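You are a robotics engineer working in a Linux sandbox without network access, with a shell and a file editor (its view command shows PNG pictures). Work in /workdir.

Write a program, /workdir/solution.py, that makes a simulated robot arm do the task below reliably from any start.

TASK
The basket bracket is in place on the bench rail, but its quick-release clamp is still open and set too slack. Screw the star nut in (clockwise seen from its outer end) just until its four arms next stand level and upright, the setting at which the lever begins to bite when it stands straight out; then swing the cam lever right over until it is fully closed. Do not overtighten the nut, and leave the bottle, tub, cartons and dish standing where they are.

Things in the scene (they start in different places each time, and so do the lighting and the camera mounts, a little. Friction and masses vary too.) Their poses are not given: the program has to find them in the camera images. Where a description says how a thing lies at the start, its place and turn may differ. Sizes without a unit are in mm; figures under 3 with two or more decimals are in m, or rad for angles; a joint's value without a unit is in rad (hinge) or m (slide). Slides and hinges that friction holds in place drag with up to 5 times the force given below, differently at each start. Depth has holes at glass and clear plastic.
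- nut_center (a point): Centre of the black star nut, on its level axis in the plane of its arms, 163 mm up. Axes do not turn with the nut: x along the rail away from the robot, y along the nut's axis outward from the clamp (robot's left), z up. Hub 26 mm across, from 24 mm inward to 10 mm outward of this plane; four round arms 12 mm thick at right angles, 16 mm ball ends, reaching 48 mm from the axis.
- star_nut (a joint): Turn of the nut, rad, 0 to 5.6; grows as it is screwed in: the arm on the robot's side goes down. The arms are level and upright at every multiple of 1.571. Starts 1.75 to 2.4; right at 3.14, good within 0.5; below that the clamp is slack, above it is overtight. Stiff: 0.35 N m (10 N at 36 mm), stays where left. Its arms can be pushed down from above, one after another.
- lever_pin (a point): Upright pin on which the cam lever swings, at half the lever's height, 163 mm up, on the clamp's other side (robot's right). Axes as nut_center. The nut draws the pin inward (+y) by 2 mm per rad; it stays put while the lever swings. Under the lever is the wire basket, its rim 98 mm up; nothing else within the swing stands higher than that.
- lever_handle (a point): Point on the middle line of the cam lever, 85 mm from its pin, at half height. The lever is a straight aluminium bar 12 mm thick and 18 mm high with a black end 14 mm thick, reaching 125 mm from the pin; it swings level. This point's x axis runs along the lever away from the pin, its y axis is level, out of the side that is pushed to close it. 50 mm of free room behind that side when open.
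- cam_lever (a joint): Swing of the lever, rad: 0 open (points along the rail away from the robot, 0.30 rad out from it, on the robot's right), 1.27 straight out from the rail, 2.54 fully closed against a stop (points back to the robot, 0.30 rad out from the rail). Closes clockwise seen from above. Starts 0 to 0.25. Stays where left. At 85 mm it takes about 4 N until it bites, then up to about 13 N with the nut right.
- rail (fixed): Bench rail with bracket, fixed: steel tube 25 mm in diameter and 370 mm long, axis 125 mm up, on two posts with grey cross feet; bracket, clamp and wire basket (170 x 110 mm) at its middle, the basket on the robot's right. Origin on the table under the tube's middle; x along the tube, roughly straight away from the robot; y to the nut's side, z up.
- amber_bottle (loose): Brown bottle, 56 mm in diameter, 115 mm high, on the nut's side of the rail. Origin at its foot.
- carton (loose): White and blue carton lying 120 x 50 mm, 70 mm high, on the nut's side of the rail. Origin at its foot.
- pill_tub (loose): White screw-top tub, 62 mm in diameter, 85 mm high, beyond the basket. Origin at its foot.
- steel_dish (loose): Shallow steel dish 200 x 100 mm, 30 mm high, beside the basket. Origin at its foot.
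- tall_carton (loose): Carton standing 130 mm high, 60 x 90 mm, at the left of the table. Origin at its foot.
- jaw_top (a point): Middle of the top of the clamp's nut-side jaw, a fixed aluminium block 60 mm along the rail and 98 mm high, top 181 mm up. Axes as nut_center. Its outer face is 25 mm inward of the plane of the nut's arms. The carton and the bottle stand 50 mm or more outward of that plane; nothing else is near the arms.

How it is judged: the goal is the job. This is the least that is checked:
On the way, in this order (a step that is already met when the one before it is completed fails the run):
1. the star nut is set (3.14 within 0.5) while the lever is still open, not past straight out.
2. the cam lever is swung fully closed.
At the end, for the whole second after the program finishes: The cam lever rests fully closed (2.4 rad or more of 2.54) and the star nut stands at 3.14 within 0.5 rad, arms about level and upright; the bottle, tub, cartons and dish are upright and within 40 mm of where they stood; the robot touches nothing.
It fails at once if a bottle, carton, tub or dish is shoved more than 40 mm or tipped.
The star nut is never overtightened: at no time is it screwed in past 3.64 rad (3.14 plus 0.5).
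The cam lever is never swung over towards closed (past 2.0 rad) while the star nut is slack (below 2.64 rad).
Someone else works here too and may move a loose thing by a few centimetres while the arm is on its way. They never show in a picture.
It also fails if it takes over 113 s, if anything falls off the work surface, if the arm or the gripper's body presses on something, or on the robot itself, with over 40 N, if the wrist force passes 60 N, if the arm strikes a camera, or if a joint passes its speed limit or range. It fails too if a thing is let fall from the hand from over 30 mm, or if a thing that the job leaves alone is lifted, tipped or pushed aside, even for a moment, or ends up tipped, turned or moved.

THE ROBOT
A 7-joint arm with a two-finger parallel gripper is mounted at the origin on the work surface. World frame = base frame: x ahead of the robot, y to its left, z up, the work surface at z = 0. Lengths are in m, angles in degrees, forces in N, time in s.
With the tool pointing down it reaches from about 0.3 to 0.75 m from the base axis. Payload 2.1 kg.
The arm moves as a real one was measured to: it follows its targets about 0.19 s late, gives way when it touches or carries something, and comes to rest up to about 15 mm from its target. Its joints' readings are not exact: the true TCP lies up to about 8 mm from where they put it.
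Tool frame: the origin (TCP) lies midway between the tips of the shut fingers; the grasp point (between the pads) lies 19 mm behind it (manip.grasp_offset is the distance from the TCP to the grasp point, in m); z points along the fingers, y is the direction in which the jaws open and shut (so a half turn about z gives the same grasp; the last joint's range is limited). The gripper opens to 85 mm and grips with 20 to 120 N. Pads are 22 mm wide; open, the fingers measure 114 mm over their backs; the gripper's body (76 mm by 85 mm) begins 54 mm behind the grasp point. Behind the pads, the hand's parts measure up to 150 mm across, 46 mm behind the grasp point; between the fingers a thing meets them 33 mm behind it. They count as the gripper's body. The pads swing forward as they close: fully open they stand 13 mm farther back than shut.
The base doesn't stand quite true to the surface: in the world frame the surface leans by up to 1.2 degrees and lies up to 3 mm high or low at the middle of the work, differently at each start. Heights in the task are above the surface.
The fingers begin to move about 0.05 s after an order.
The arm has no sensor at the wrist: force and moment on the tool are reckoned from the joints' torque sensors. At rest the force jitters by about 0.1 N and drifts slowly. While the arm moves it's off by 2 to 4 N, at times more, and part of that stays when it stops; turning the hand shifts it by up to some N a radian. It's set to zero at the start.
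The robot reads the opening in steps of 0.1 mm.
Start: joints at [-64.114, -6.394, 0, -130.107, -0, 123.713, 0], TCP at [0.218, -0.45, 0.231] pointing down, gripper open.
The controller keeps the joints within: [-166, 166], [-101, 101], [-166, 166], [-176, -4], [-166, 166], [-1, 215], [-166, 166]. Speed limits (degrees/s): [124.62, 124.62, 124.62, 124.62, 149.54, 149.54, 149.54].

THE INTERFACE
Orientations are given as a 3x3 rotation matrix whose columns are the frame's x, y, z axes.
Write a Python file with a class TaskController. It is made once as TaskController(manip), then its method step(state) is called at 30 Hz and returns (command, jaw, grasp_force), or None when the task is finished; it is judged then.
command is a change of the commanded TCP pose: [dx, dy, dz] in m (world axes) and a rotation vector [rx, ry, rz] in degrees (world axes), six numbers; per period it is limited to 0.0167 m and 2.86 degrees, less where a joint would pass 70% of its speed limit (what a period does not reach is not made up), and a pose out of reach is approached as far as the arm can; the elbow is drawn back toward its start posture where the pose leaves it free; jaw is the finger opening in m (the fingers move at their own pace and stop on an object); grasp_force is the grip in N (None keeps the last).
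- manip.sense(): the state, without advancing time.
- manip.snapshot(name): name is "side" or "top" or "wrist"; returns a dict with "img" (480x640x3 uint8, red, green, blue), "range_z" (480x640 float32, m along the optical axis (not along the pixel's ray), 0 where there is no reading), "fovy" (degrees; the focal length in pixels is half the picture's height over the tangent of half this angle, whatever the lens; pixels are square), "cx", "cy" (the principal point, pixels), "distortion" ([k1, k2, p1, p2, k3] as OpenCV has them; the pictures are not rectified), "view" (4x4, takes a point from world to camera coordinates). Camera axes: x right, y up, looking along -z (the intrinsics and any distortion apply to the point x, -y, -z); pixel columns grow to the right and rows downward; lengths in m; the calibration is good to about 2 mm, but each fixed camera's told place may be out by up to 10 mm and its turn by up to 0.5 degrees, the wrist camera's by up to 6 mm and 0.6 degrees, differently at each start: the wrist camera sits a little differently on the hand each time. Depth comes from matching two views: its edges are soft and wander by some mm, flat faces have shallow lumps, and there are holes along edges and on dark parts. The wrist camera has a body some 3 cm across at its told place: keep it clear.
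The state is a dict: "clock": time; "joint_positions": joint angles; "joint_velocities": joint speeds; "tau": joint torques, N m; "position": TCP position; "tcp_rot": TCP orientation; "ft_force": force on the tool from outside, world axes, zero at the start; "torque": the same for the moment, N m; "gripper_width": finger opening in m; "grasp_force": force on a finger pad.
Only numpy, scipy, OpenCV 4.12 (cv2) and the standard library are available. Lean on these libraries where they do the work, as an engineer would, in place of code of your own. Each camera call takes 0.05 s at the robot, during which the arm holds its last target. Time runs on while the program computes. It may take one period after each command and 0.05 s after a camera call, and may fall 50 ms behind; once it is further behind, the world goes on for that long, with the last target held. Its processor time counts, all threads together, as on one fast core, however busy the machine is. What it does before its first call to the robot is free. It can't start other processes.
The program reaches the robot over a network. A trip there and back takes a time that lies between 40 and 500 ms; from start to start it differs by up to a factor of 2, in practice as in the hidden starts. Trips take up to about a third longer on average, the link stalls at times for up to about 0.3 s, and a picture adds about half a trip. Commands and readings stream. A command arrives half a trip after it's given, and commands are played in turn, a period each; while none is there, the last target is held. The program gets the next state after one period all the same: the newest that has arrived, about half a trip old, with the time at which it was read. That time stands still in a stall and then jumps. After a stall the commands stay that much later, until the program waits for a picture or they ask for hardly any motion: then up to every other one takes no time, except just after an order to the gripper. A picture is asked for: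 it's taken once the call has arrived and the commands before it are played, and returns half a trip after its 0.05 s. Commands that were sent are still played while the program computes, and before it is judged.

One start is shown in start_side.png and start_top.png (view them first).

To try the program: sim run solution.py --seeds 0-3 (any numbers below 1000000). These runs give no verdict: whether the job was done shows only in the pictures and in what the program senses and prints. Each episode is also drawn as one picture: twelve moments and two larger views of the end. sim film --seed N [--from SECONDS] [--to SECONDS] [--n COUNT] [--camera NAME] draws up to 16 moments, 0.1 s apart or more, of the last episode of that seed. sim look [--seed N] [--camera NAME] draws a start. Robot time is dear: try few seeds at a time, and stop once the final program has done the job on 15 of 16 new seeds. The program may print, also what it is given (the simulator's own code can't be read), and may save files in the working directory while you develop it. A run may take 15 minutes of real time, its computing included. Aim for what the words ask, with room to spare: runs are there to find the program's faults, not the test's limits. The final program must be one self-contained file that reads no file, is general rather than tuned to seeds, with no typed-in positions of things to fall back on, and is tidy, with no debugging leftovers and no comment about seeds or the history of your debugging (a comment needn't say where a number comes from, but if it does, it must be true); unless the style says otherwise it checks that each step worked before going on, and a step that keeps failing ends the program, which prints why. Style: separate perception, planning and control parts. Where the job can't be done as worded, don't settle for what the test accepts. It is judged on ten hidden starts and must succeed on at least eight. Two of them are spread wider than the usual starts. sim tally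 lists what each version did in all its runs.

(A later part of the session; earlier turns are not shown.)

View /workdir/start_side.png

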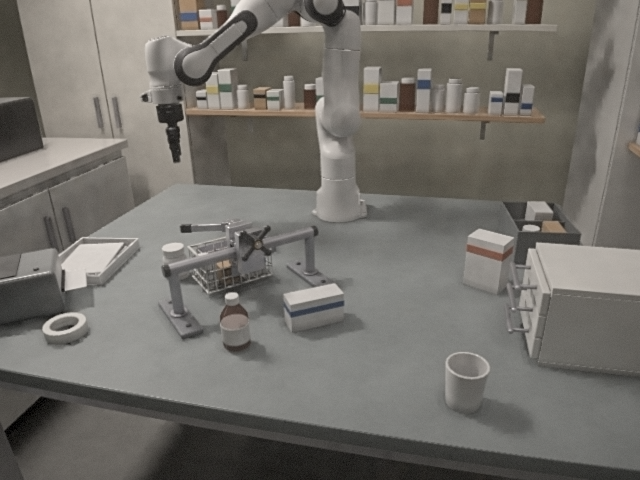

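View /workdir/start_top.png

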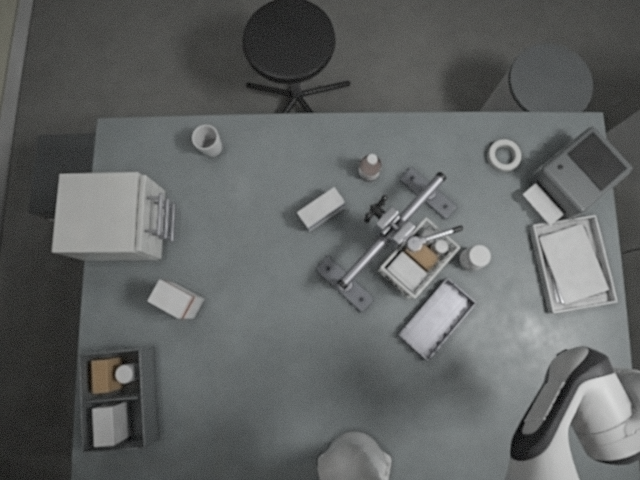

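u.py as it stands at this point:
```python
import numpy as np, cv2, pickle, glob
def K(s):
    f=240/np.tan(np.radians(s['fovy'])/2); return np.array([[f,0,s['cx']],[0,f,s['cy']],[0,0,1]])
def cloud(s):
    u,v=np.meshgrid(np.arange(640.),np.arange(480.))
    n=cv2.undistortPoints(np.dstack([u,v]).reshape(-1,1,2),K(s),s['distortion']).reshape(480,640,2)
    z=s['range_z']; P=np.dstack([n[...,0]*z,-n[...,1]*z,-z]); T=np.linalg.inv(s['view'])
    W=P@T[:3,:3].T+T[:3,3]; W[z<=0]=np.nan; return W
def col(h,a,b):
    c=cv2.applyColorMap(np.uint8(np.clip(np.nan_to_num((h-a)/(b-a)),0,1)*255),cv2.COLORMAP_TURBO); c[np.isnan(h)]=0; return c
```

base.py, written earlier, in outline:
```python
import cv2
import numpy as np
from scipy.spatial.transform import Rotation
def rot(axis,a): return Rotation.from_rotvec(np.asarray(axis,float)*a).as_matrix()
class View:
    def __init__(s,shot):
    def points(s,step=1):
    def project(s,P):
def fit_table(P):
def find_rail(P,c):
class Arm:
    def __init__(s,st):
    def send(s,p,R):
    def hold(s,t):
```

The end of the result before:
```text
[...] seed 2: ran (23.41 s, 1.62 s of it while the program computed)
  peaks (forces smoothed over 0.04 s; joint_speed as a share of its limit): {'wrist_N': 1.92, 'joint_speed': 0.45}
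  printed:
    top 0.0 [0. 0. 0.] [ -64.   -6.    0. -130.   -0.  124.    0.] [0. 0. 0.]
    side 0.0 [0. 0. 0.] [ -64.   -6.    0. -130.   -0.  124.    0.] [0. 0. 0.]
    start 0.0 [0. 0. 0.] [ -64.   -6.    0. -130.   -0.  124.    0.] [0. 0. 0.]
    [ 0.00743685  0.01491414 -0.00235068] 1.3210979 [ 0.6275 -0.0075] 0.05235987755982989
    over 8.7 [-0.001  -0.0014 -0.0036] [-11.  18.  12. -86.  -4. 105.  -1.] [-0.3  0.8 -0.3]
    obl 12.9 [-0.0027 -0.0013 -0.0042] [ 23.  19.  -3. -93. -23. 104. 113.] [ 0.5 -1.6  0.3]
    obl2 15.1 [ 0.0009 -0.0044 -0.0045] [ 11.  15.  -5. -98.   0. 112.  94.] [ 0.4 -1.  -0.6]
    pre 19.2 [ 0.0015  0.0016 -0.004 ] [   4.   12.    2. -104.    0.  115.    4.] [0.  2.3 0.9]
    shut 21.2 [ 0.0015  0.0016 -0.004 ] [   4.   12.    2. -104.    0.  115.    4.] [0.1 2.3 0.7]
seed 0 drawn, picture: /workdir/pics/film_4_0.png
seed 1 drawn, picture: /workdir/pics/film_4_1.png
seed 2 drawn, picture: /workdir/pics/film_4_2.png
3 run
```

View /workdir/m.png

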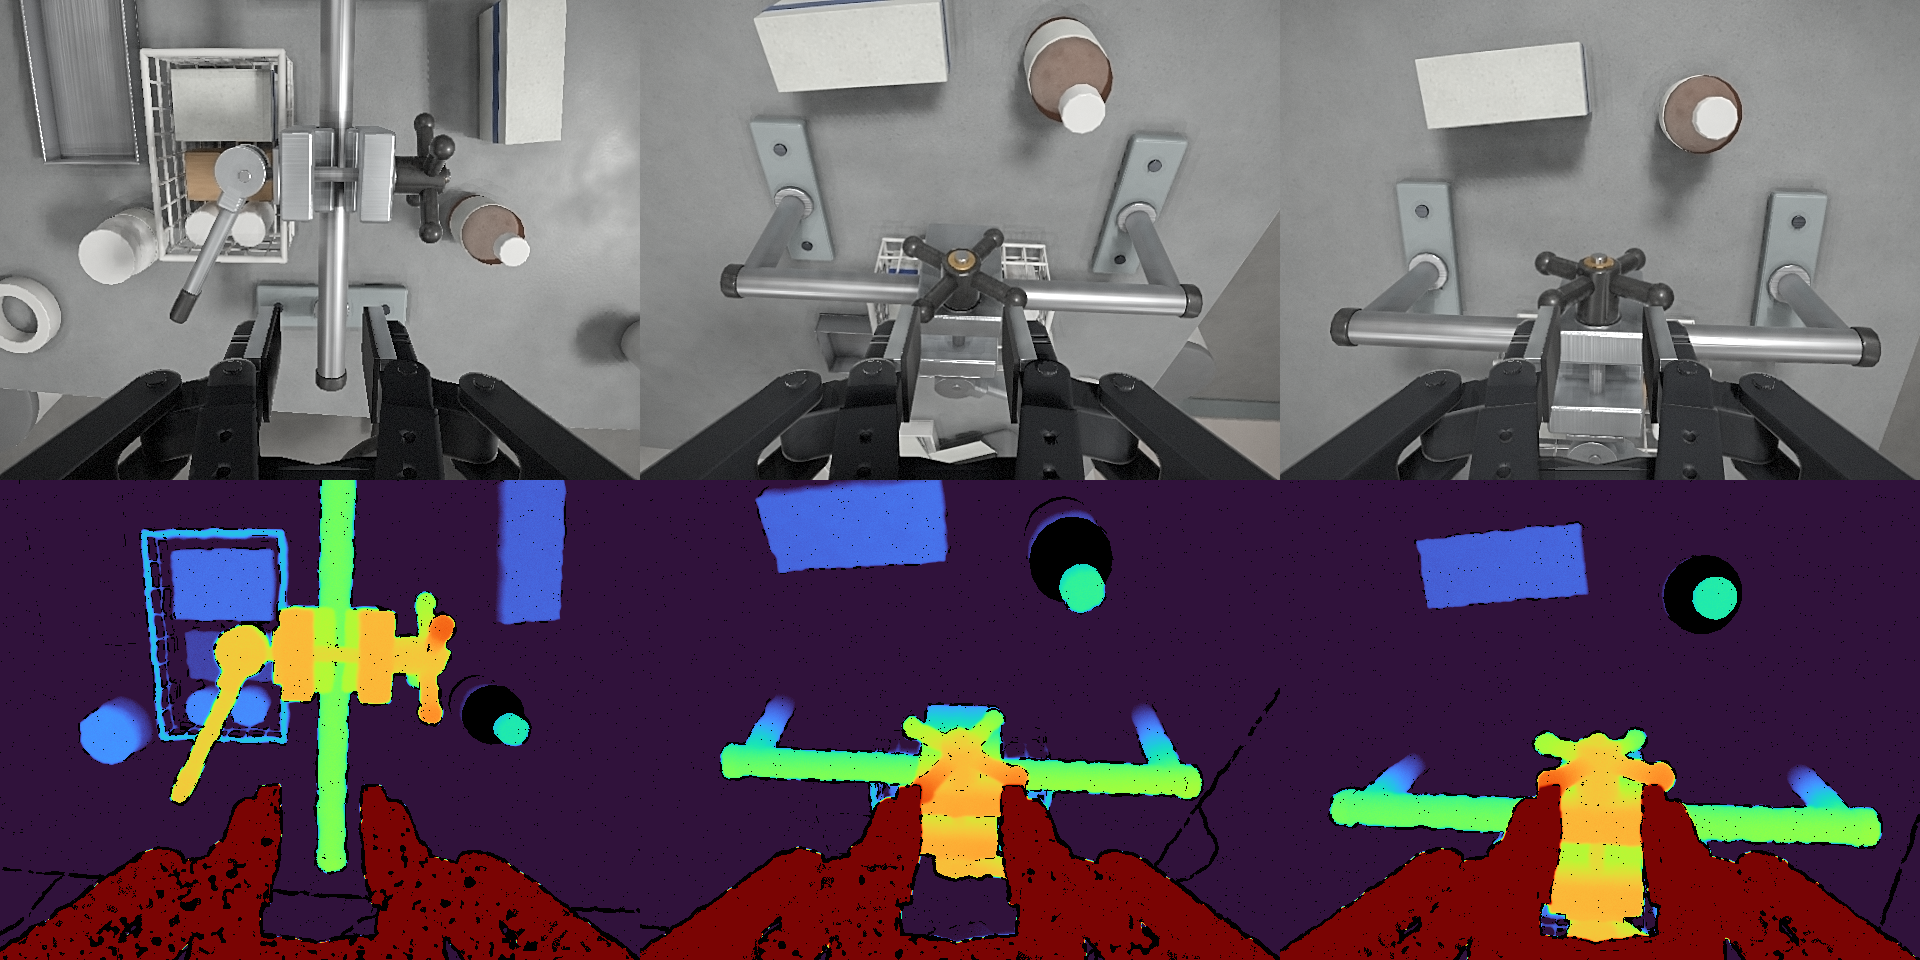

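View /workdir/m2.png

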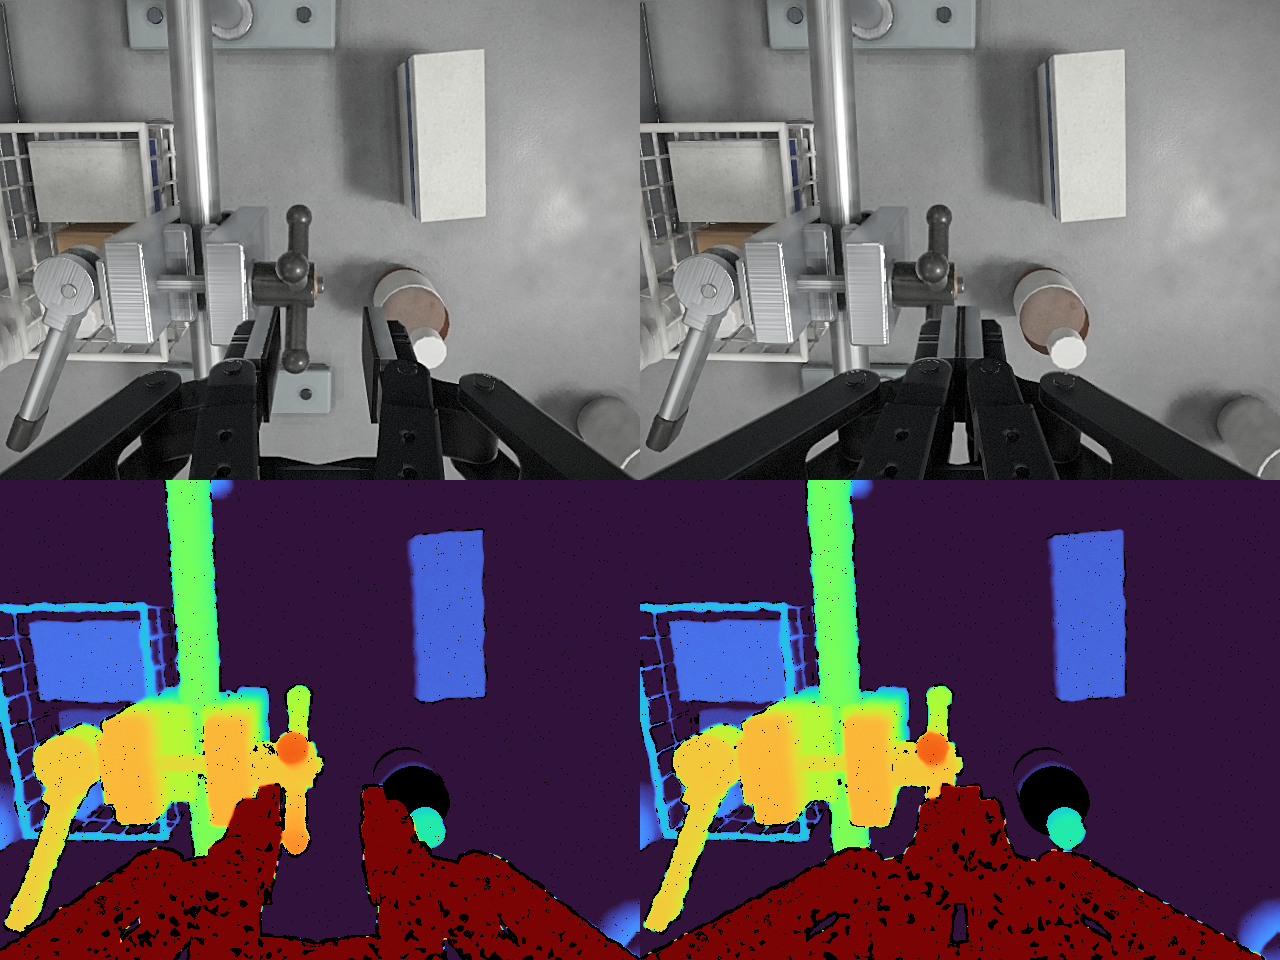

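```bash
cd /workdir; cat >> u.py <<'E'
def scat(a,b,c,xr,yr,cr,s=4000):
    w,h=int((xr[1]-xr[0])*s),int((yr[1]-yr[0])*s); im=np.full((h,w,3),255,np.uint8)
    for g in np.arange(np.ceil(xr[0]*100),xr[1]*100):
        x=int((g/100-xr[0])*s); cv2.line(im,(x,0),(x,h),(210,)*3); cv2.putText(im,str(int(g*10)),(x,12),0,0.35,(0,0,0))
    for g in np.arange(np.ceil(yr[0]*100),yr[1]*100):
        y=int((yr[1]-g/100)*s); cv2.line(im,(0,y),(w,y),(210,)*3); cv2.putText(im,str(int(g*10)),(0,y),0,0.35,(0,0,0))
    C=col(c[:,None],*cr)[:,0]; u=((a-xr[0])*s).astype(int); v=((yr[1]-b)*s).astype(int); k=(u>=0)&(u<w-1)&(v>=0)&(v<h-1)
    for i in (0,1):
        for j in (0,1): im[v[k]+i,u[k]+j]=C[k]
    return im
def grid(rows):
    rows=[np.hstack([cv2.copyMakeBorder(i,0,max(j.shape[0] for j in r)-i.shape[0],0,4,0) for i in r]) for r in rows]
    w=max(r.shape[1] for r in rows); return np.vstack([cv2.copyMakeBorder(r,0,4,0,w-r.shape[1],0) for r in rows])
E
python3 -c "
from u import *; from base import *
rows=[];rows2=[]
for f in sorted(glob.glob('data/v_*')):
    d=pickle.load(open(f,'rb')); O,F=d['rail']
    P=(View(d['over']).points()-O)@F; P=P[(P[:,2]>0.11)&(P[:,2]<0.23)]
    Q=(View(d['pre']).points()-O)@F; Q=Q[(Q[:,2]>0.11)&(Q[:,2]<0.23)]
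    n=P[P[:,1]>0.05]; m=Q[Q[:,1]>0.05]
    rows.append([scat(*P.T,(-.06,.14),(-.13,.09),(.13,.21),2700),scat(n[:,0],n[:,2],n[:,1],(-.06,.06),(.11,.23),(.05,.09)),scat(m[:,0],m[:,2],m[:,1],(-.06,.06),(.11,.23),(.05,.09))])
    r=[]
    for k in ('pre','shut'):
        st=d[k]['st']; V=View(d[k]); T=(V.points()-st['position'])@st['tcp_rot']; T=T[T[:,2]<0.02]
        print(k,(V.t-st['position'])@st['tcp_rot'],st['gripper_width'], np.degrees(Rotation.from_matrix(st['tcp_rot'].T@V.R).as_rotvec()))
        r+=[scat(T[:,1],-T[:,2],T[:,0],(-.04,.04),(-.01,.06),(-.02,.012),6000),scat(T[:,0],-T[:,2],abs(T[:,1]),(-.03,.03),(-.01,.06),(0,.04),6000)]
    rows2.append(r)
cv2.imwrite('m.png',grid(rows));cv2.imwrite('m2.png',grid(rows2))
"
```

View /workdir/m.png

View /workdir/m2.png

```text
pre [-0.07252667 -0.00227672 -0.1427751 ] 0.030008 [-13.02914973  13.0475495  -89.2883546 ]
shut [-0.07253902 -0.00243029 -0.14277128] 0.0 [-13.02583081  13.05033345 -89.29582885]
pre [-0.07252766 -0.00225595 -0.14278349] 0.030008 [-13.03256599  13.04547224 -89.29144139]
shut [-0.07252165 -0.00237278 -0.14277284] 0.0 [-13.03133252  13.04520846 -89.29953812]
pre [-0.07251978 -0.00226623 -0.14277975] 0.030008 [-13.0290845   13.0495379  -89.29341433]
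shut [-0.07253355 -0.00227485 -0.14278458] 0.0 [-13.02841574  13.04943189 -89.29423934]
```

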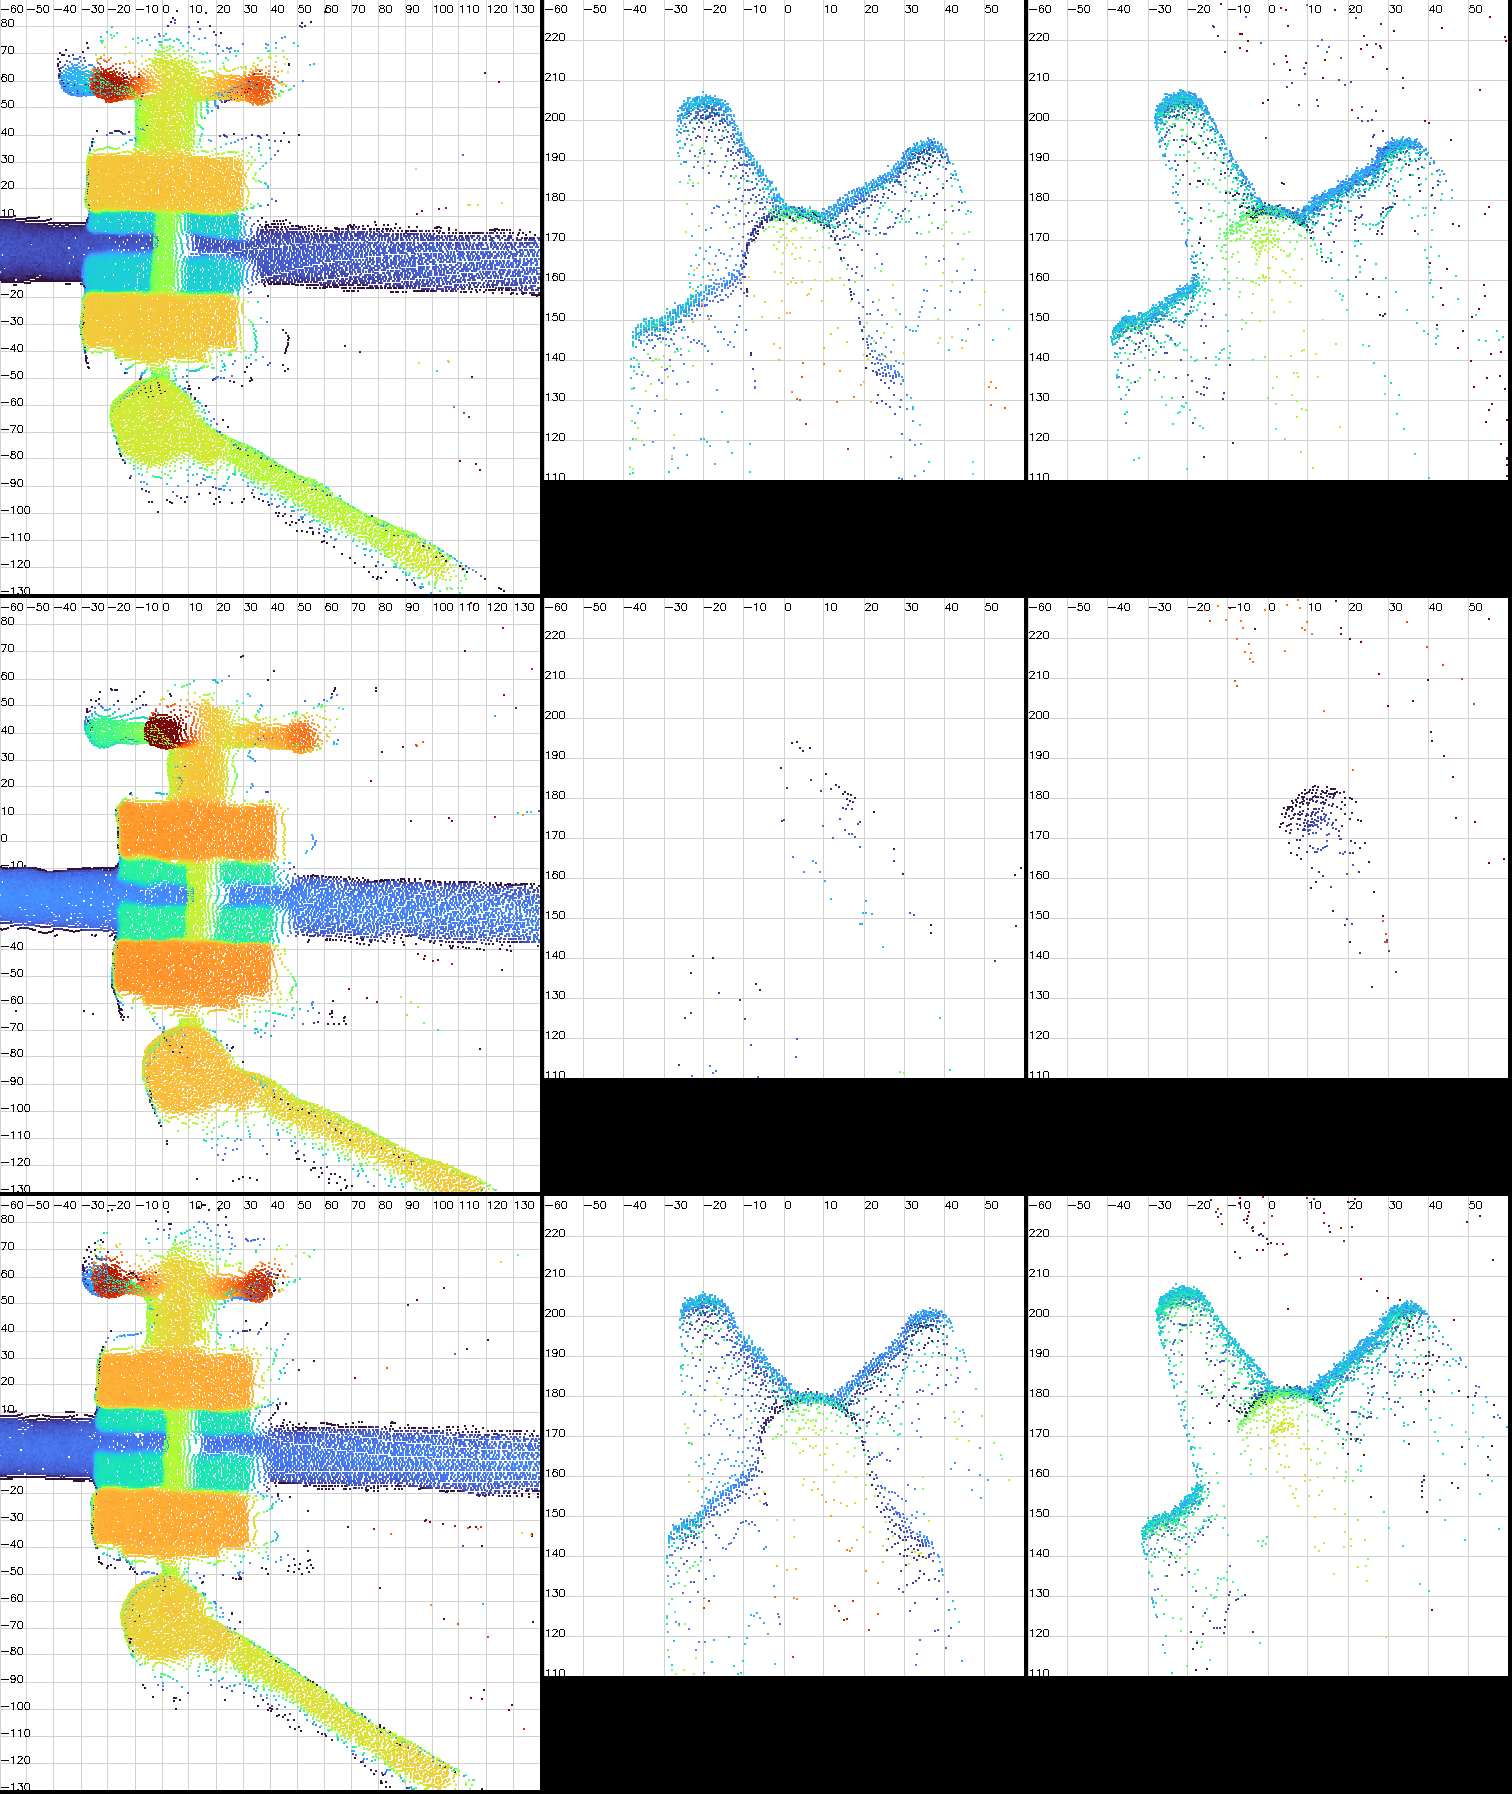

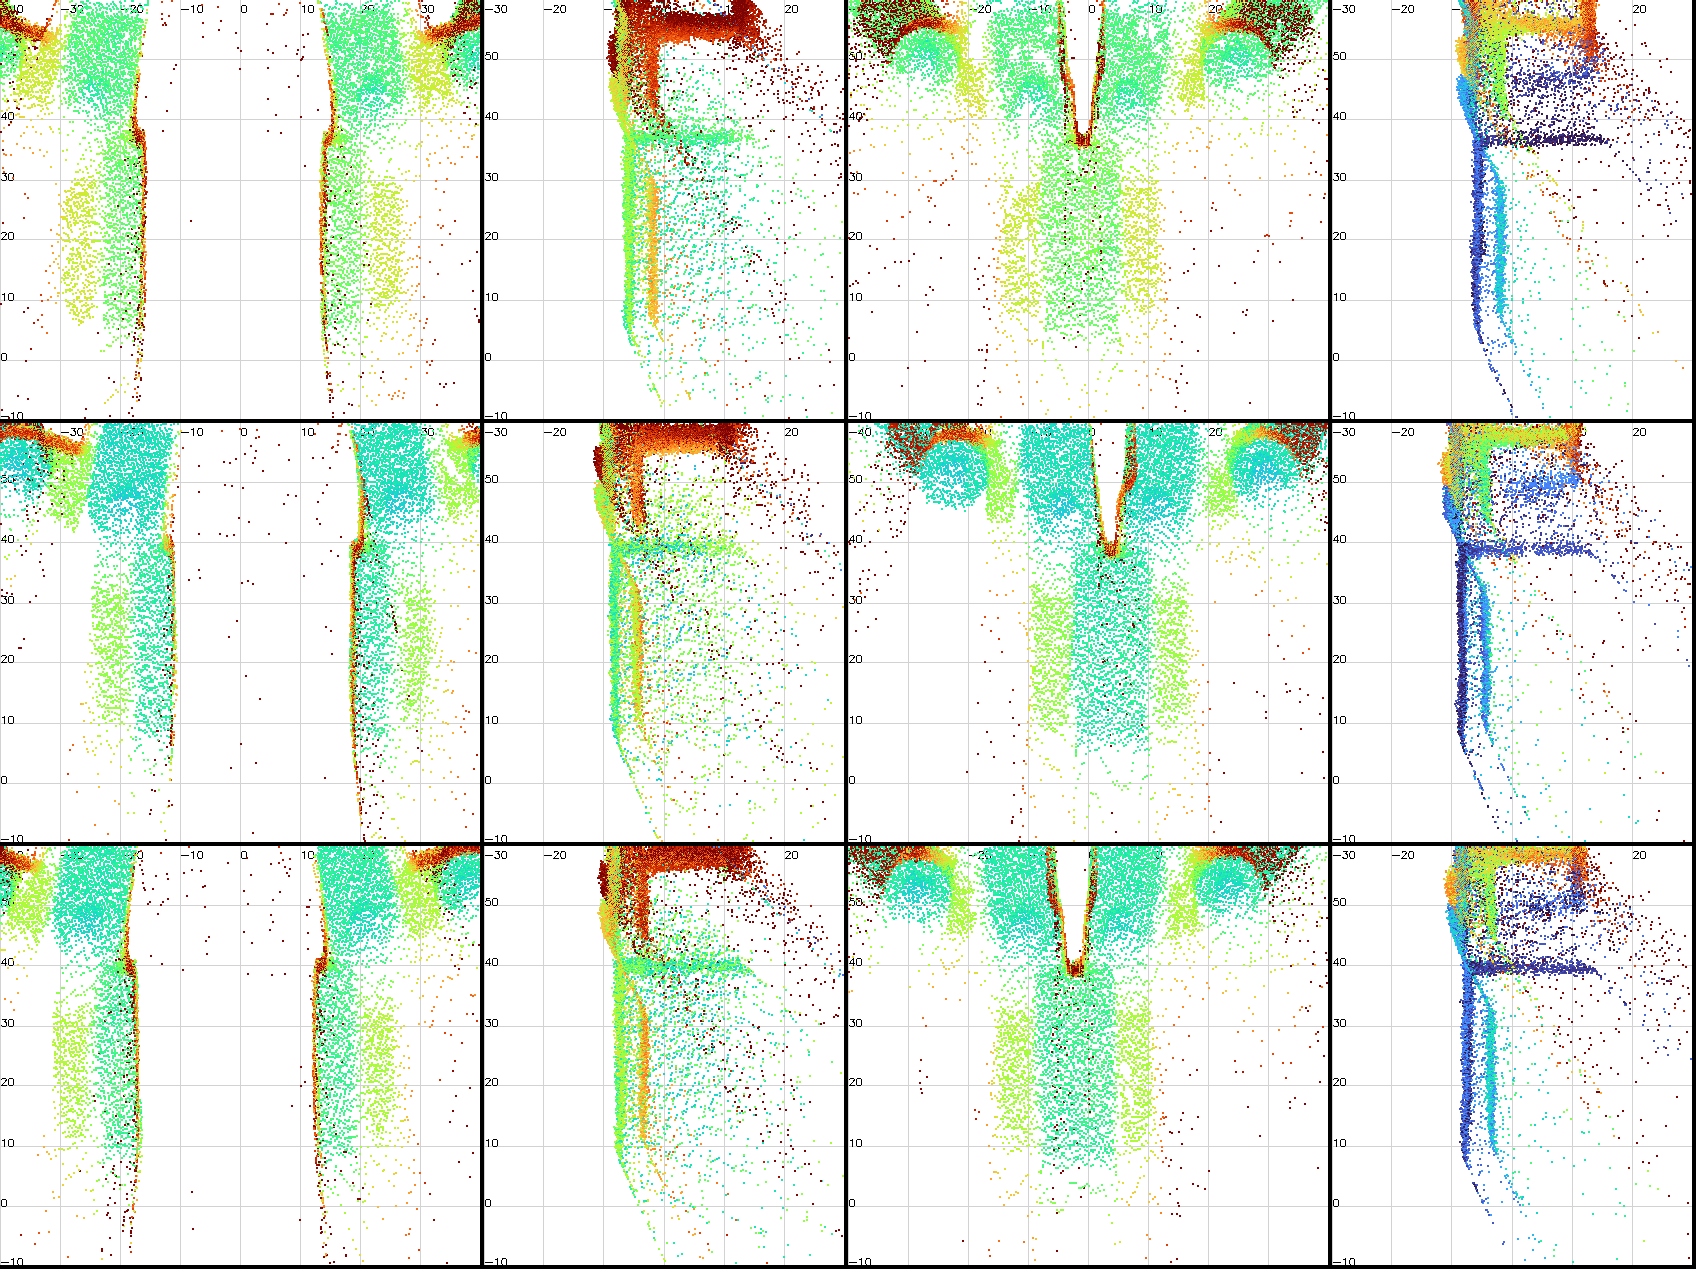

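```bash
cd /workdir; cat > solution.py <<'E'
"""Set the star nut of a quick-release clamp, then close its cam lever.

The nut is turned like a crank: the ball of its upper arm is pinched between the
pads and led down along its circle.  The lever is pushed round with shut fingers
until it stands against its stop.  Both results are checked with the wrist camera.

Units are m, rad, N and s.  The rail frame has its origin on the table under the
middle of the tube, x along the tube away from the robot, y to the nut and z up.
"""
from collections import deque
from dataclasses import dataclass

import cv2
import numpy as np
from scipy.optimize import least_squares
from scipy.spatial.transform import Rotation

DT = 1 / 30
X, Y, Z = np.eye(3)
FLIP = np.diag([1.0, -1.0, -1.0])  # half turn about x: z points down

# The fixture, in the rail frame.
TUBE_HEIGHT, TUBE_RADIUS = 0.125, 0.0125
JAW_TOP = 0.181
NUT_CENTRE = np.array([0.0, 0.062, 0.163])
HUB_RADIUS, ARM_RADIUS, BALL_RADIUS, BALL_ORBIT = 0.013, 0.006, 0.008, 0.040
NUT_START, NUT_SET = 2.075, np.pi  # middle of the starting range, and the goal
PIN_SLACK, PIN_DRAW = np.array([0.0, -0.0635, 0.163]), 0.002  # nut at 0; per rad
LEVER_SPLAY, LEVER_CLOSED = 0.30, 2.54
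LEVER_HALF_HEIGHT, LEVER_HALF_THICKNESS = 0.009, 0.007

# The fingers.
PAD_HALF_WIDTH, PAD_LENGTH, PAD_THICKNESS = 0.011, 0.0375, 0.007


class Failure(Exception):
    """A step could not be completed; the message says why."""


def rot(axis, angle):
    return Rotation.from_rotvec(np.asarray(axis) * angle).as_matrix()


@dataclass
class Frame:
    origin: np.ndarray
    axes: np.ndarray

    def to_world(self, points):
        return np.asarray(points) @ self.axes.T + self.origin

    def to_local(self, points):
        return (np.asarray(points) - self.origin) @ self.axes


# ------------------------------------------------------------------ perception

def point_cloud(shot, stride=1, max_step=np.inf):
    """World points of a picture, less those where depth jumps by over max_step."""
    depth = shot["range_z"]
    valid = depth > 0
    window = np.ones((3, 3), np.uint8)
    step = cv2.dilate(depth, window) - cv2.erode(np.where(valid, depth, np.float32(99)), window)
    rows, cols = (stride * i for i in np.nonzero((valid & (step < max_step))[::stride, ::stride]))
    if len(rows) < 1000:
        raise Failure("the camera gives hardly any depth")
    focal = depth.shape[0] / 2 / np.tan(np.radians(shot["fovy"]) / 2)
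    intrinsics = np.array([[focal, 0, shot["cx"]], [0, focal, shot["cy"]], [0, 0, 1]])
    rays = cv2.undistortPoints(np.c_[cols, rows].astype(np.float32)[:, None], intrinsics,
                               np.asarray(shot["distortion"], float))[:, 0]
    local = np.c_[rays, np.ones(len(rays))] * depth[rows, cols][:, None]
    pose = np.linalg.inv(shot["view"])
    return Frame(pose[:3, 3], pose[:3, :3] @ FLIP).to_world(local)


def crop(points, low, high, name, least=60, most=1500):
    """An even sample of the points inside a box."""
    inside = points[np.all((points > low) & (points < high), axis=1)]
    if len(inside) < least:
        raise Failure(f"the {name} is not in view")
    return inside[np.linspace(0, len(inside) - 1, min(most, len(inside))).astype(int)]


def fit_shape(distance, starts, name, least_share):
    """Parameters that bring distance(parameters), one value per point, to zero."""
    def cost(parameters):
        return np.minimum(np.abs(distance(parameters)), 0.004).sum()

    fits = [least_squares(distance, start, loss="cauchy", f_scale=0.001, x_scale="jac", max_nfev=25)
            for start in sorted(starts, key=cost)[:3]]
    best = min(fits, key=lambda fit: fit.cost)
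    share = np.mean(np.abs(best.fun) < 0.002)
    print("DBG fit", name, (best.x).round(4), round(share, 2), len(best.fun))
    if share < least_share:
        raise Failure(f"the {name} fits only {share:.0%} of its points")
    return best.x


def box_distance(points, centre, half_size):
    beyond = np.abs(points - centre) - half_size
    return np.linalg.norm(np.maximum(beyond, 0), axis=1) + np.minimum(beyond.max(axis=1), 0)


def fit_table(cloud):
    """Coefficients (a, b, c) of the table plane z = a x + b y + c."""
    points = crop(cloud, (0.2, -0.45, -0.04), (0.85, 0.45, 0.04), "table", most=8000)
    design = np.c_[points[:, :2], np.ones(len(points))]
    plane = np.array([0, 0, np.median(points[:, 2])])
    for tolerance in (0.02, 0.01, 0.005, 0.004):
        near = np.abs(design @ plane - points[:, 2]) < tolerance
        plane = np.linalg.lstsq(design[near], points[near, 2], rcond=None)[0]
    return plane


def frame_on_table(plane, place, yaw):
    up = np.array([-plane[0], -plane[1], 1.0])
    up /= np.linalg.norm(up)
    left = np.cross(up, [np.cos(yaw), np.sin(yaw), 0])
    left /= np.linalg.norm(left)
    return Frame(np.r_[place, place @ plane[:2] + plane[2]], np.c_[np.cross(left, up), left, up])


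def find_rail(cloud):
    """Rough rail frame: match a tube with a clamp at its middle to the height map."""
    plane = fit_table(cloud)
    cell, corner, shape = 0.005, np.array([0.15, -0.55]), (160, 220)
    index = np.floor((cloud[:, :2] - corner) / cell).astype(int)
    inside = np.all((index >= 0) & (index < shape), axis=1)
    height = np.zeros(shape, np.float32)
    np.maximum.at(height, tuple(index[inside].T),
                  (cloud[:, 2] - cloud[:, :2] @ plane[:2] - plane[2])[inside])

    def share(low, high, mask):
        return cv2.filter2D(np.float32((height > low) & (height < high)), -1,
                            np.float32(mask / mask.sum()), borderType=cv2.BORDER_CONSTANT)

    gx, gy = np.mgrid[-42:43, -42:43] * cell
    matches = []
    for yaw in np.radians(np.arange(-78, 79, 3)):
        along = np.abs(gx * np.cos(yaw) + gy * np.sin(yaw))
        across = np.abs(gy * np.cos(yaw) - gx * np.sin(yaw))
        tube = (along > 0.04) & (along < 0.185) & (across < 0.01)
        flanks = (along > 0.06) & (along < 0.2) & (across > 0.02) & (across < 0.04)
        clamp = (along < 0.03) & (across < 0.045)
        score = share(0.112, 0.15, tube) - share(0.112, 9, flanks) + share(0.155, 0.2, clamp) / 2
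        matches.append((score.max(), score.argmax(), yaw))
    score, peak, yaw = max(matches)
    print("DBG rail", score, yaw)
    if score < 0.7:
        raise Failure("no rail is seen from above")
    return frame_on_table(plane, corner + (np.array(np.unravel_index(peak, shape)) + 0.5) * cell, yaw)


def camera_error(cloud, tool, opening):
    """How far the wrist camera shows the fingers from their true place, in tool axes."""
    points = crop(tool.to_local(cloud), (-0.02, -0.04, -0.046), (0.02, 0.04, 0.0), "fingers")

    def distance(shift):
        folded = points - shift
        folded[:, 1] = np.abs(folded[:, 1]) - opening / 2
        pad = box_distance(folded, (0, PAD_THICKNESS / 2, -PAD_LENGTH / 2),
                           (PAD_HALF_WIDTH, PAD_THICKNESS / 2, PAD_LENGTH / 2))
        rib = box_distance(folded, (0, 0.0105, -0.032), (0.007, 0.0035, 0.026))
        return np.minimum(pad, rib)

    starts = np.mgrid[-2:3, -2:3, -2:3].reshape(3, -1).T * 0.003
    return fit_shape(distance, starts, "fingers", 0.6)


def refine_rail(cloud, rail):
    """Rail frame with its heading, side position and height fitted to the tube."""
    yaw = np.arctan2(rail.axes[1, 0], rail.axes[0, 0])
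    rail = frame_on_table(fit_table(cloud), rail.origin[:2], yaw)
    local = rail.to_local(cloud)
    points = crop(local[np.abs(local[:, 0]) > 0.06], (-0.16, -0.045, 0.12), (0.16, 0.045, 0.15), "tube")

    def distance(p):
        return np.hypot(points[:, 1] - p[0] - p[2] * points[:, 0],
                        points[:, 2] - TUBE_HEIGHT - p[1]) - TUBE_RADIUS

    side, lift, slope = fit_shape(distance, [(np.median(points[:, 1]), 0, 0)], "tube", 0.6)
    return Frame(rail.to_world([0, side, lift]), rail.axes @ rot(Z, np.arctan(slope)))


def locate_nut(cloud, rail, expected):
    """Rail frame shifted to agree with the nut, and the nut's turn.

    The nut looks the same every quarter turn: the turn nearest `expected` is given.
    """
    points = crop(rail.to_local(cloud) - NUT_CENTRE, (-0.07, -0.016, -0.04), (0.07, 0.014, 0.056),
                  "star nut", most=900)

    def distance(p):
        x, y, z = (points - p[:3]).T
        radius = np.hypot(x, z)
        off_arm = (np.arctan2(z, x) - p[3] + np.pi / 4) % (np.pi / 2) - np.pi / 4
        along, across = radius * np.cos(off_arm), np.hypot(radius * np.sin(off_arm), y)
        arm = np.hypot(np.maximum(along - BALL_ORBIT, 0), across) - ARM_RADIUS
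        ball = np.hypot(along - BALL_ORBIT, across) - BALL_RADIUS
        hub = np.maximum(radius - HUB_RADIUS, y - 0.010)
        return np.minimum(np.minimum(arm, ball), hub)

    starts = [(x, 0, 0, turn) for x in np.arange(-0.024, 0.025, 0.004)
              for turn in np.arange(16) * np.pi / 32]
    *shift, turn = fit_shape(distance, starts, "star nut", 0.6)
    turn = expected + (turn - expected + np.pi / 4) % (np.pi / 2) - np.pi / 4
    return Frame(rail.to_world(shift), rail.axes), turn


def lever_swing(cloud, rail, pin):
    """Swing of the lever, from the bearing of its top face about the pin."""
    local = rail.to_local(cloud) - pin
    reach = np.hypot(local[:, 0], local[:, 1])
    points = crop(local[(reach > 0.05) & (reach < 0.12)], (-0.12, -0.12, LEVER_HALF_HEIGHT - 0.008),
                  (0.12, 0.0, LEVER_HALF_HEIGHT + 0.008), "lever")
    bearings = np.arctan2(-points[:, 1], points[:, 0])
    bearing = np.median(bearings)
    c = points[:, :2].mean(0); d = np.linalg.svd(points[:, :2] - c, full_matrices=False)[2][0]
    print("DBG lever", round(bearing - LEVER_SPLAY, 3), "line", round(np.arctan2(-d[1], d[0]) % np.pi - .3, 3), "pin dy", round(c[1] - c[0] * d[1] / d[0], 4), len(points), round(np.median(points[:, 2]), 4), np.mean(np.abs(bearings - bearing) < 0.15))
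    if np.mean(np.abs(bearings - bearing) < 0.15) < 0.8:
        raise Failure("the lever cannot be told from its surroundings")
    return bearing - LEVER_SPLAY
E
cat > t1.py <<'E'
from solution import *
import pickle,glob,time
for f in sorted(glob.glob('data/v_*')):
    d=pickle.load(open(f,'rb')); print('----')
    rail0=find_rail(point_cloud(d['top']))
    for k in ('over','pre','obl2','obl'):
        print('..',k); t=time.time()
        st=d[k]['st']; tool=Frame(st['position'],st['tcp_rot']); c=point_cloud(d[k],1,0.005)
        try:
            e=camera_error(c,tool,st['gripper_width']); c=c-tool.axes@e
            if k=='over': rail=refine_rail(c,rail0)
            r2,turn=locate_nut(c,rail,NUT_START); print(r2.to_world(NUT_CENTRE).round(4),turn)
            if k in('over','pre'): lever_swing(c,r2,PIN_SLACK+Y*PIN_DRAW*turn)
            if k=='over': rail=r2
        except Failure as e: print(e)
        print(round(time.time()-t,2))
E
python3 t1.py
```

```text
----
DBG rail 1.3254458 0.05235987755982989
.. over
DBG fit fingers [ 0.0048 -0.0015 -0.007 ] 0.86 1500
DBG fit tube [-0.0045 -0.0001 -0.0251] 0.99 1500
DBG fit star nut [-2.100e-03  1.000e-03  1.000e-04  5.707e-01] 1.0 900
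[0.6222 0.05   0.1591] 2.141506750524226
DBG lever 0.185 line 0.176 pin dy -0.0009 1034 0.0093 1.0
0.46
.. pre
DBG fit fingers [ 0.0049 -0.0011 -0.0066] 0.85 1500
DBG fit star nut [-0.0021  0.      0.0011  0.572 ] 0.99 900
[0.6201 0.0499 0.1602] 2.1428196588769586
DBG lever 0.155 line 0.183 pin dy 0.0023 1500 0.0087 1.0
0.66
.. obl2
DBG fit fingers [ 0.005  -0.0011 -0.007 ] 0.86 1500
DBG fit star nut [-1.800e-03 -1.000e-04  9.000e-04  5.799e-01] 0.99 900
[0.6203 0.0498 0.1601] 2.1506914991187553
0.46
.. obl
DBG fit fingers [ 0.0047 -0.0011 -0.0069] 0.86 1500
DBG fit star nut [-0.0006 -0.003   0.003   0.5924] 0.95 900
[0.6216 0.047  0.1621] 2.163179338741674
0.38
----
DBG rail 1.2773206 0.20943951023931956
.. over
DBG fit fingers [ 0.0026  0.0038 -0.0073] 0.94 1500
DBG fit tube [-0.0203 -0.001  -0.0359] 0.99 1500
DBG fit star nut [9.000e-03 6.000e-04 3.000e-04 3.822e-01] 1.0 900
[0.5507 0.0732 0.1613] 1.95296012769957
DBG lever 0.102 line 0.109 pin dy 0.0006 1053 0.0092 1.0
0.49
.. pre
DBG fit fingers [ 0.0026  0.0039 -0.0075] 0.93 1500
DBG fit star nut [-0.0015  0.0007  0.0007  0.3857] 0.99 900
[0.5491 0.0736 0.162 ] 1.9564465641645343
DBG lever 0.063 line 0.155 pin dy 0.0068 926 0.0083 1.0
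0.3
.. obl2
DBG fit fingers [ 0.0026  0.0038 -0.0073] 0.95 1500
DBG fit star nut [-0.002   0.0007  0.0009  0.3851] 0.99 900
[0.5487 0.0736 0.1622] 1.9558980600311737
0.29
.. obl
DBG fit fingers [ 0.0026  0.0038 -0.0072] 0.95 1500
DBG fit star nut [-0.0008 -0.0008  0.0027  0.3952] 0.95 900
[0.5501 0.0723 0.1641] 1.9659924753502827
0.3
----
DBG rail 1.2785685 -0.3665191429188092
.. over
DBG fit fingers [ 0.0035 -0.0023 -0.0072] 0.97 1500
DBG fit tube [-0.0074 -0.0004 -0.0331] 0.99 1500
DBG fit star nut [ 2.300e-03  8.000e-04 -3.000e-04  7.107e-01] 1.0 900
[0.5557 0.0688 0.1642] 2.2814729238693214
DBG lever 0.23 line 0.229 pin dy -0.0001 1056 0.0096 1.0
0.35
.. pre
DBG fit fingers [ 0.0035 -0.0024 -0.0071] 0.96 1500
DBG fit star nut [-0.0016  0.0009  0.0019  0.7093] 1.0 900
[0.5545 0.0703 0.1661] 2.280056559511184
DBG lever 0.205 line 0.234 pin dy 0.0026 1499 0.0086 1.0
0.33
.. obl2
DBG fit fingers [ 0.0038 -0.0026 -0.0069] 0.96 1500
DBG fit star nut [-0.0032  0.0022  0.0019  0.7032] 1.0 900
[0.5535 0.0721 0.1661] 2.273978370343123
0.37
.. obl
DBG fit fingers [ 0.0035 -0.0026 -0.0069] 0.96 1500
DBG fit star nut [-0.0024  0.      0.0035  0.7147] 0.98 900
[0.5534 0.0698 0.1677] 2.2854984154612823
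0.29
```

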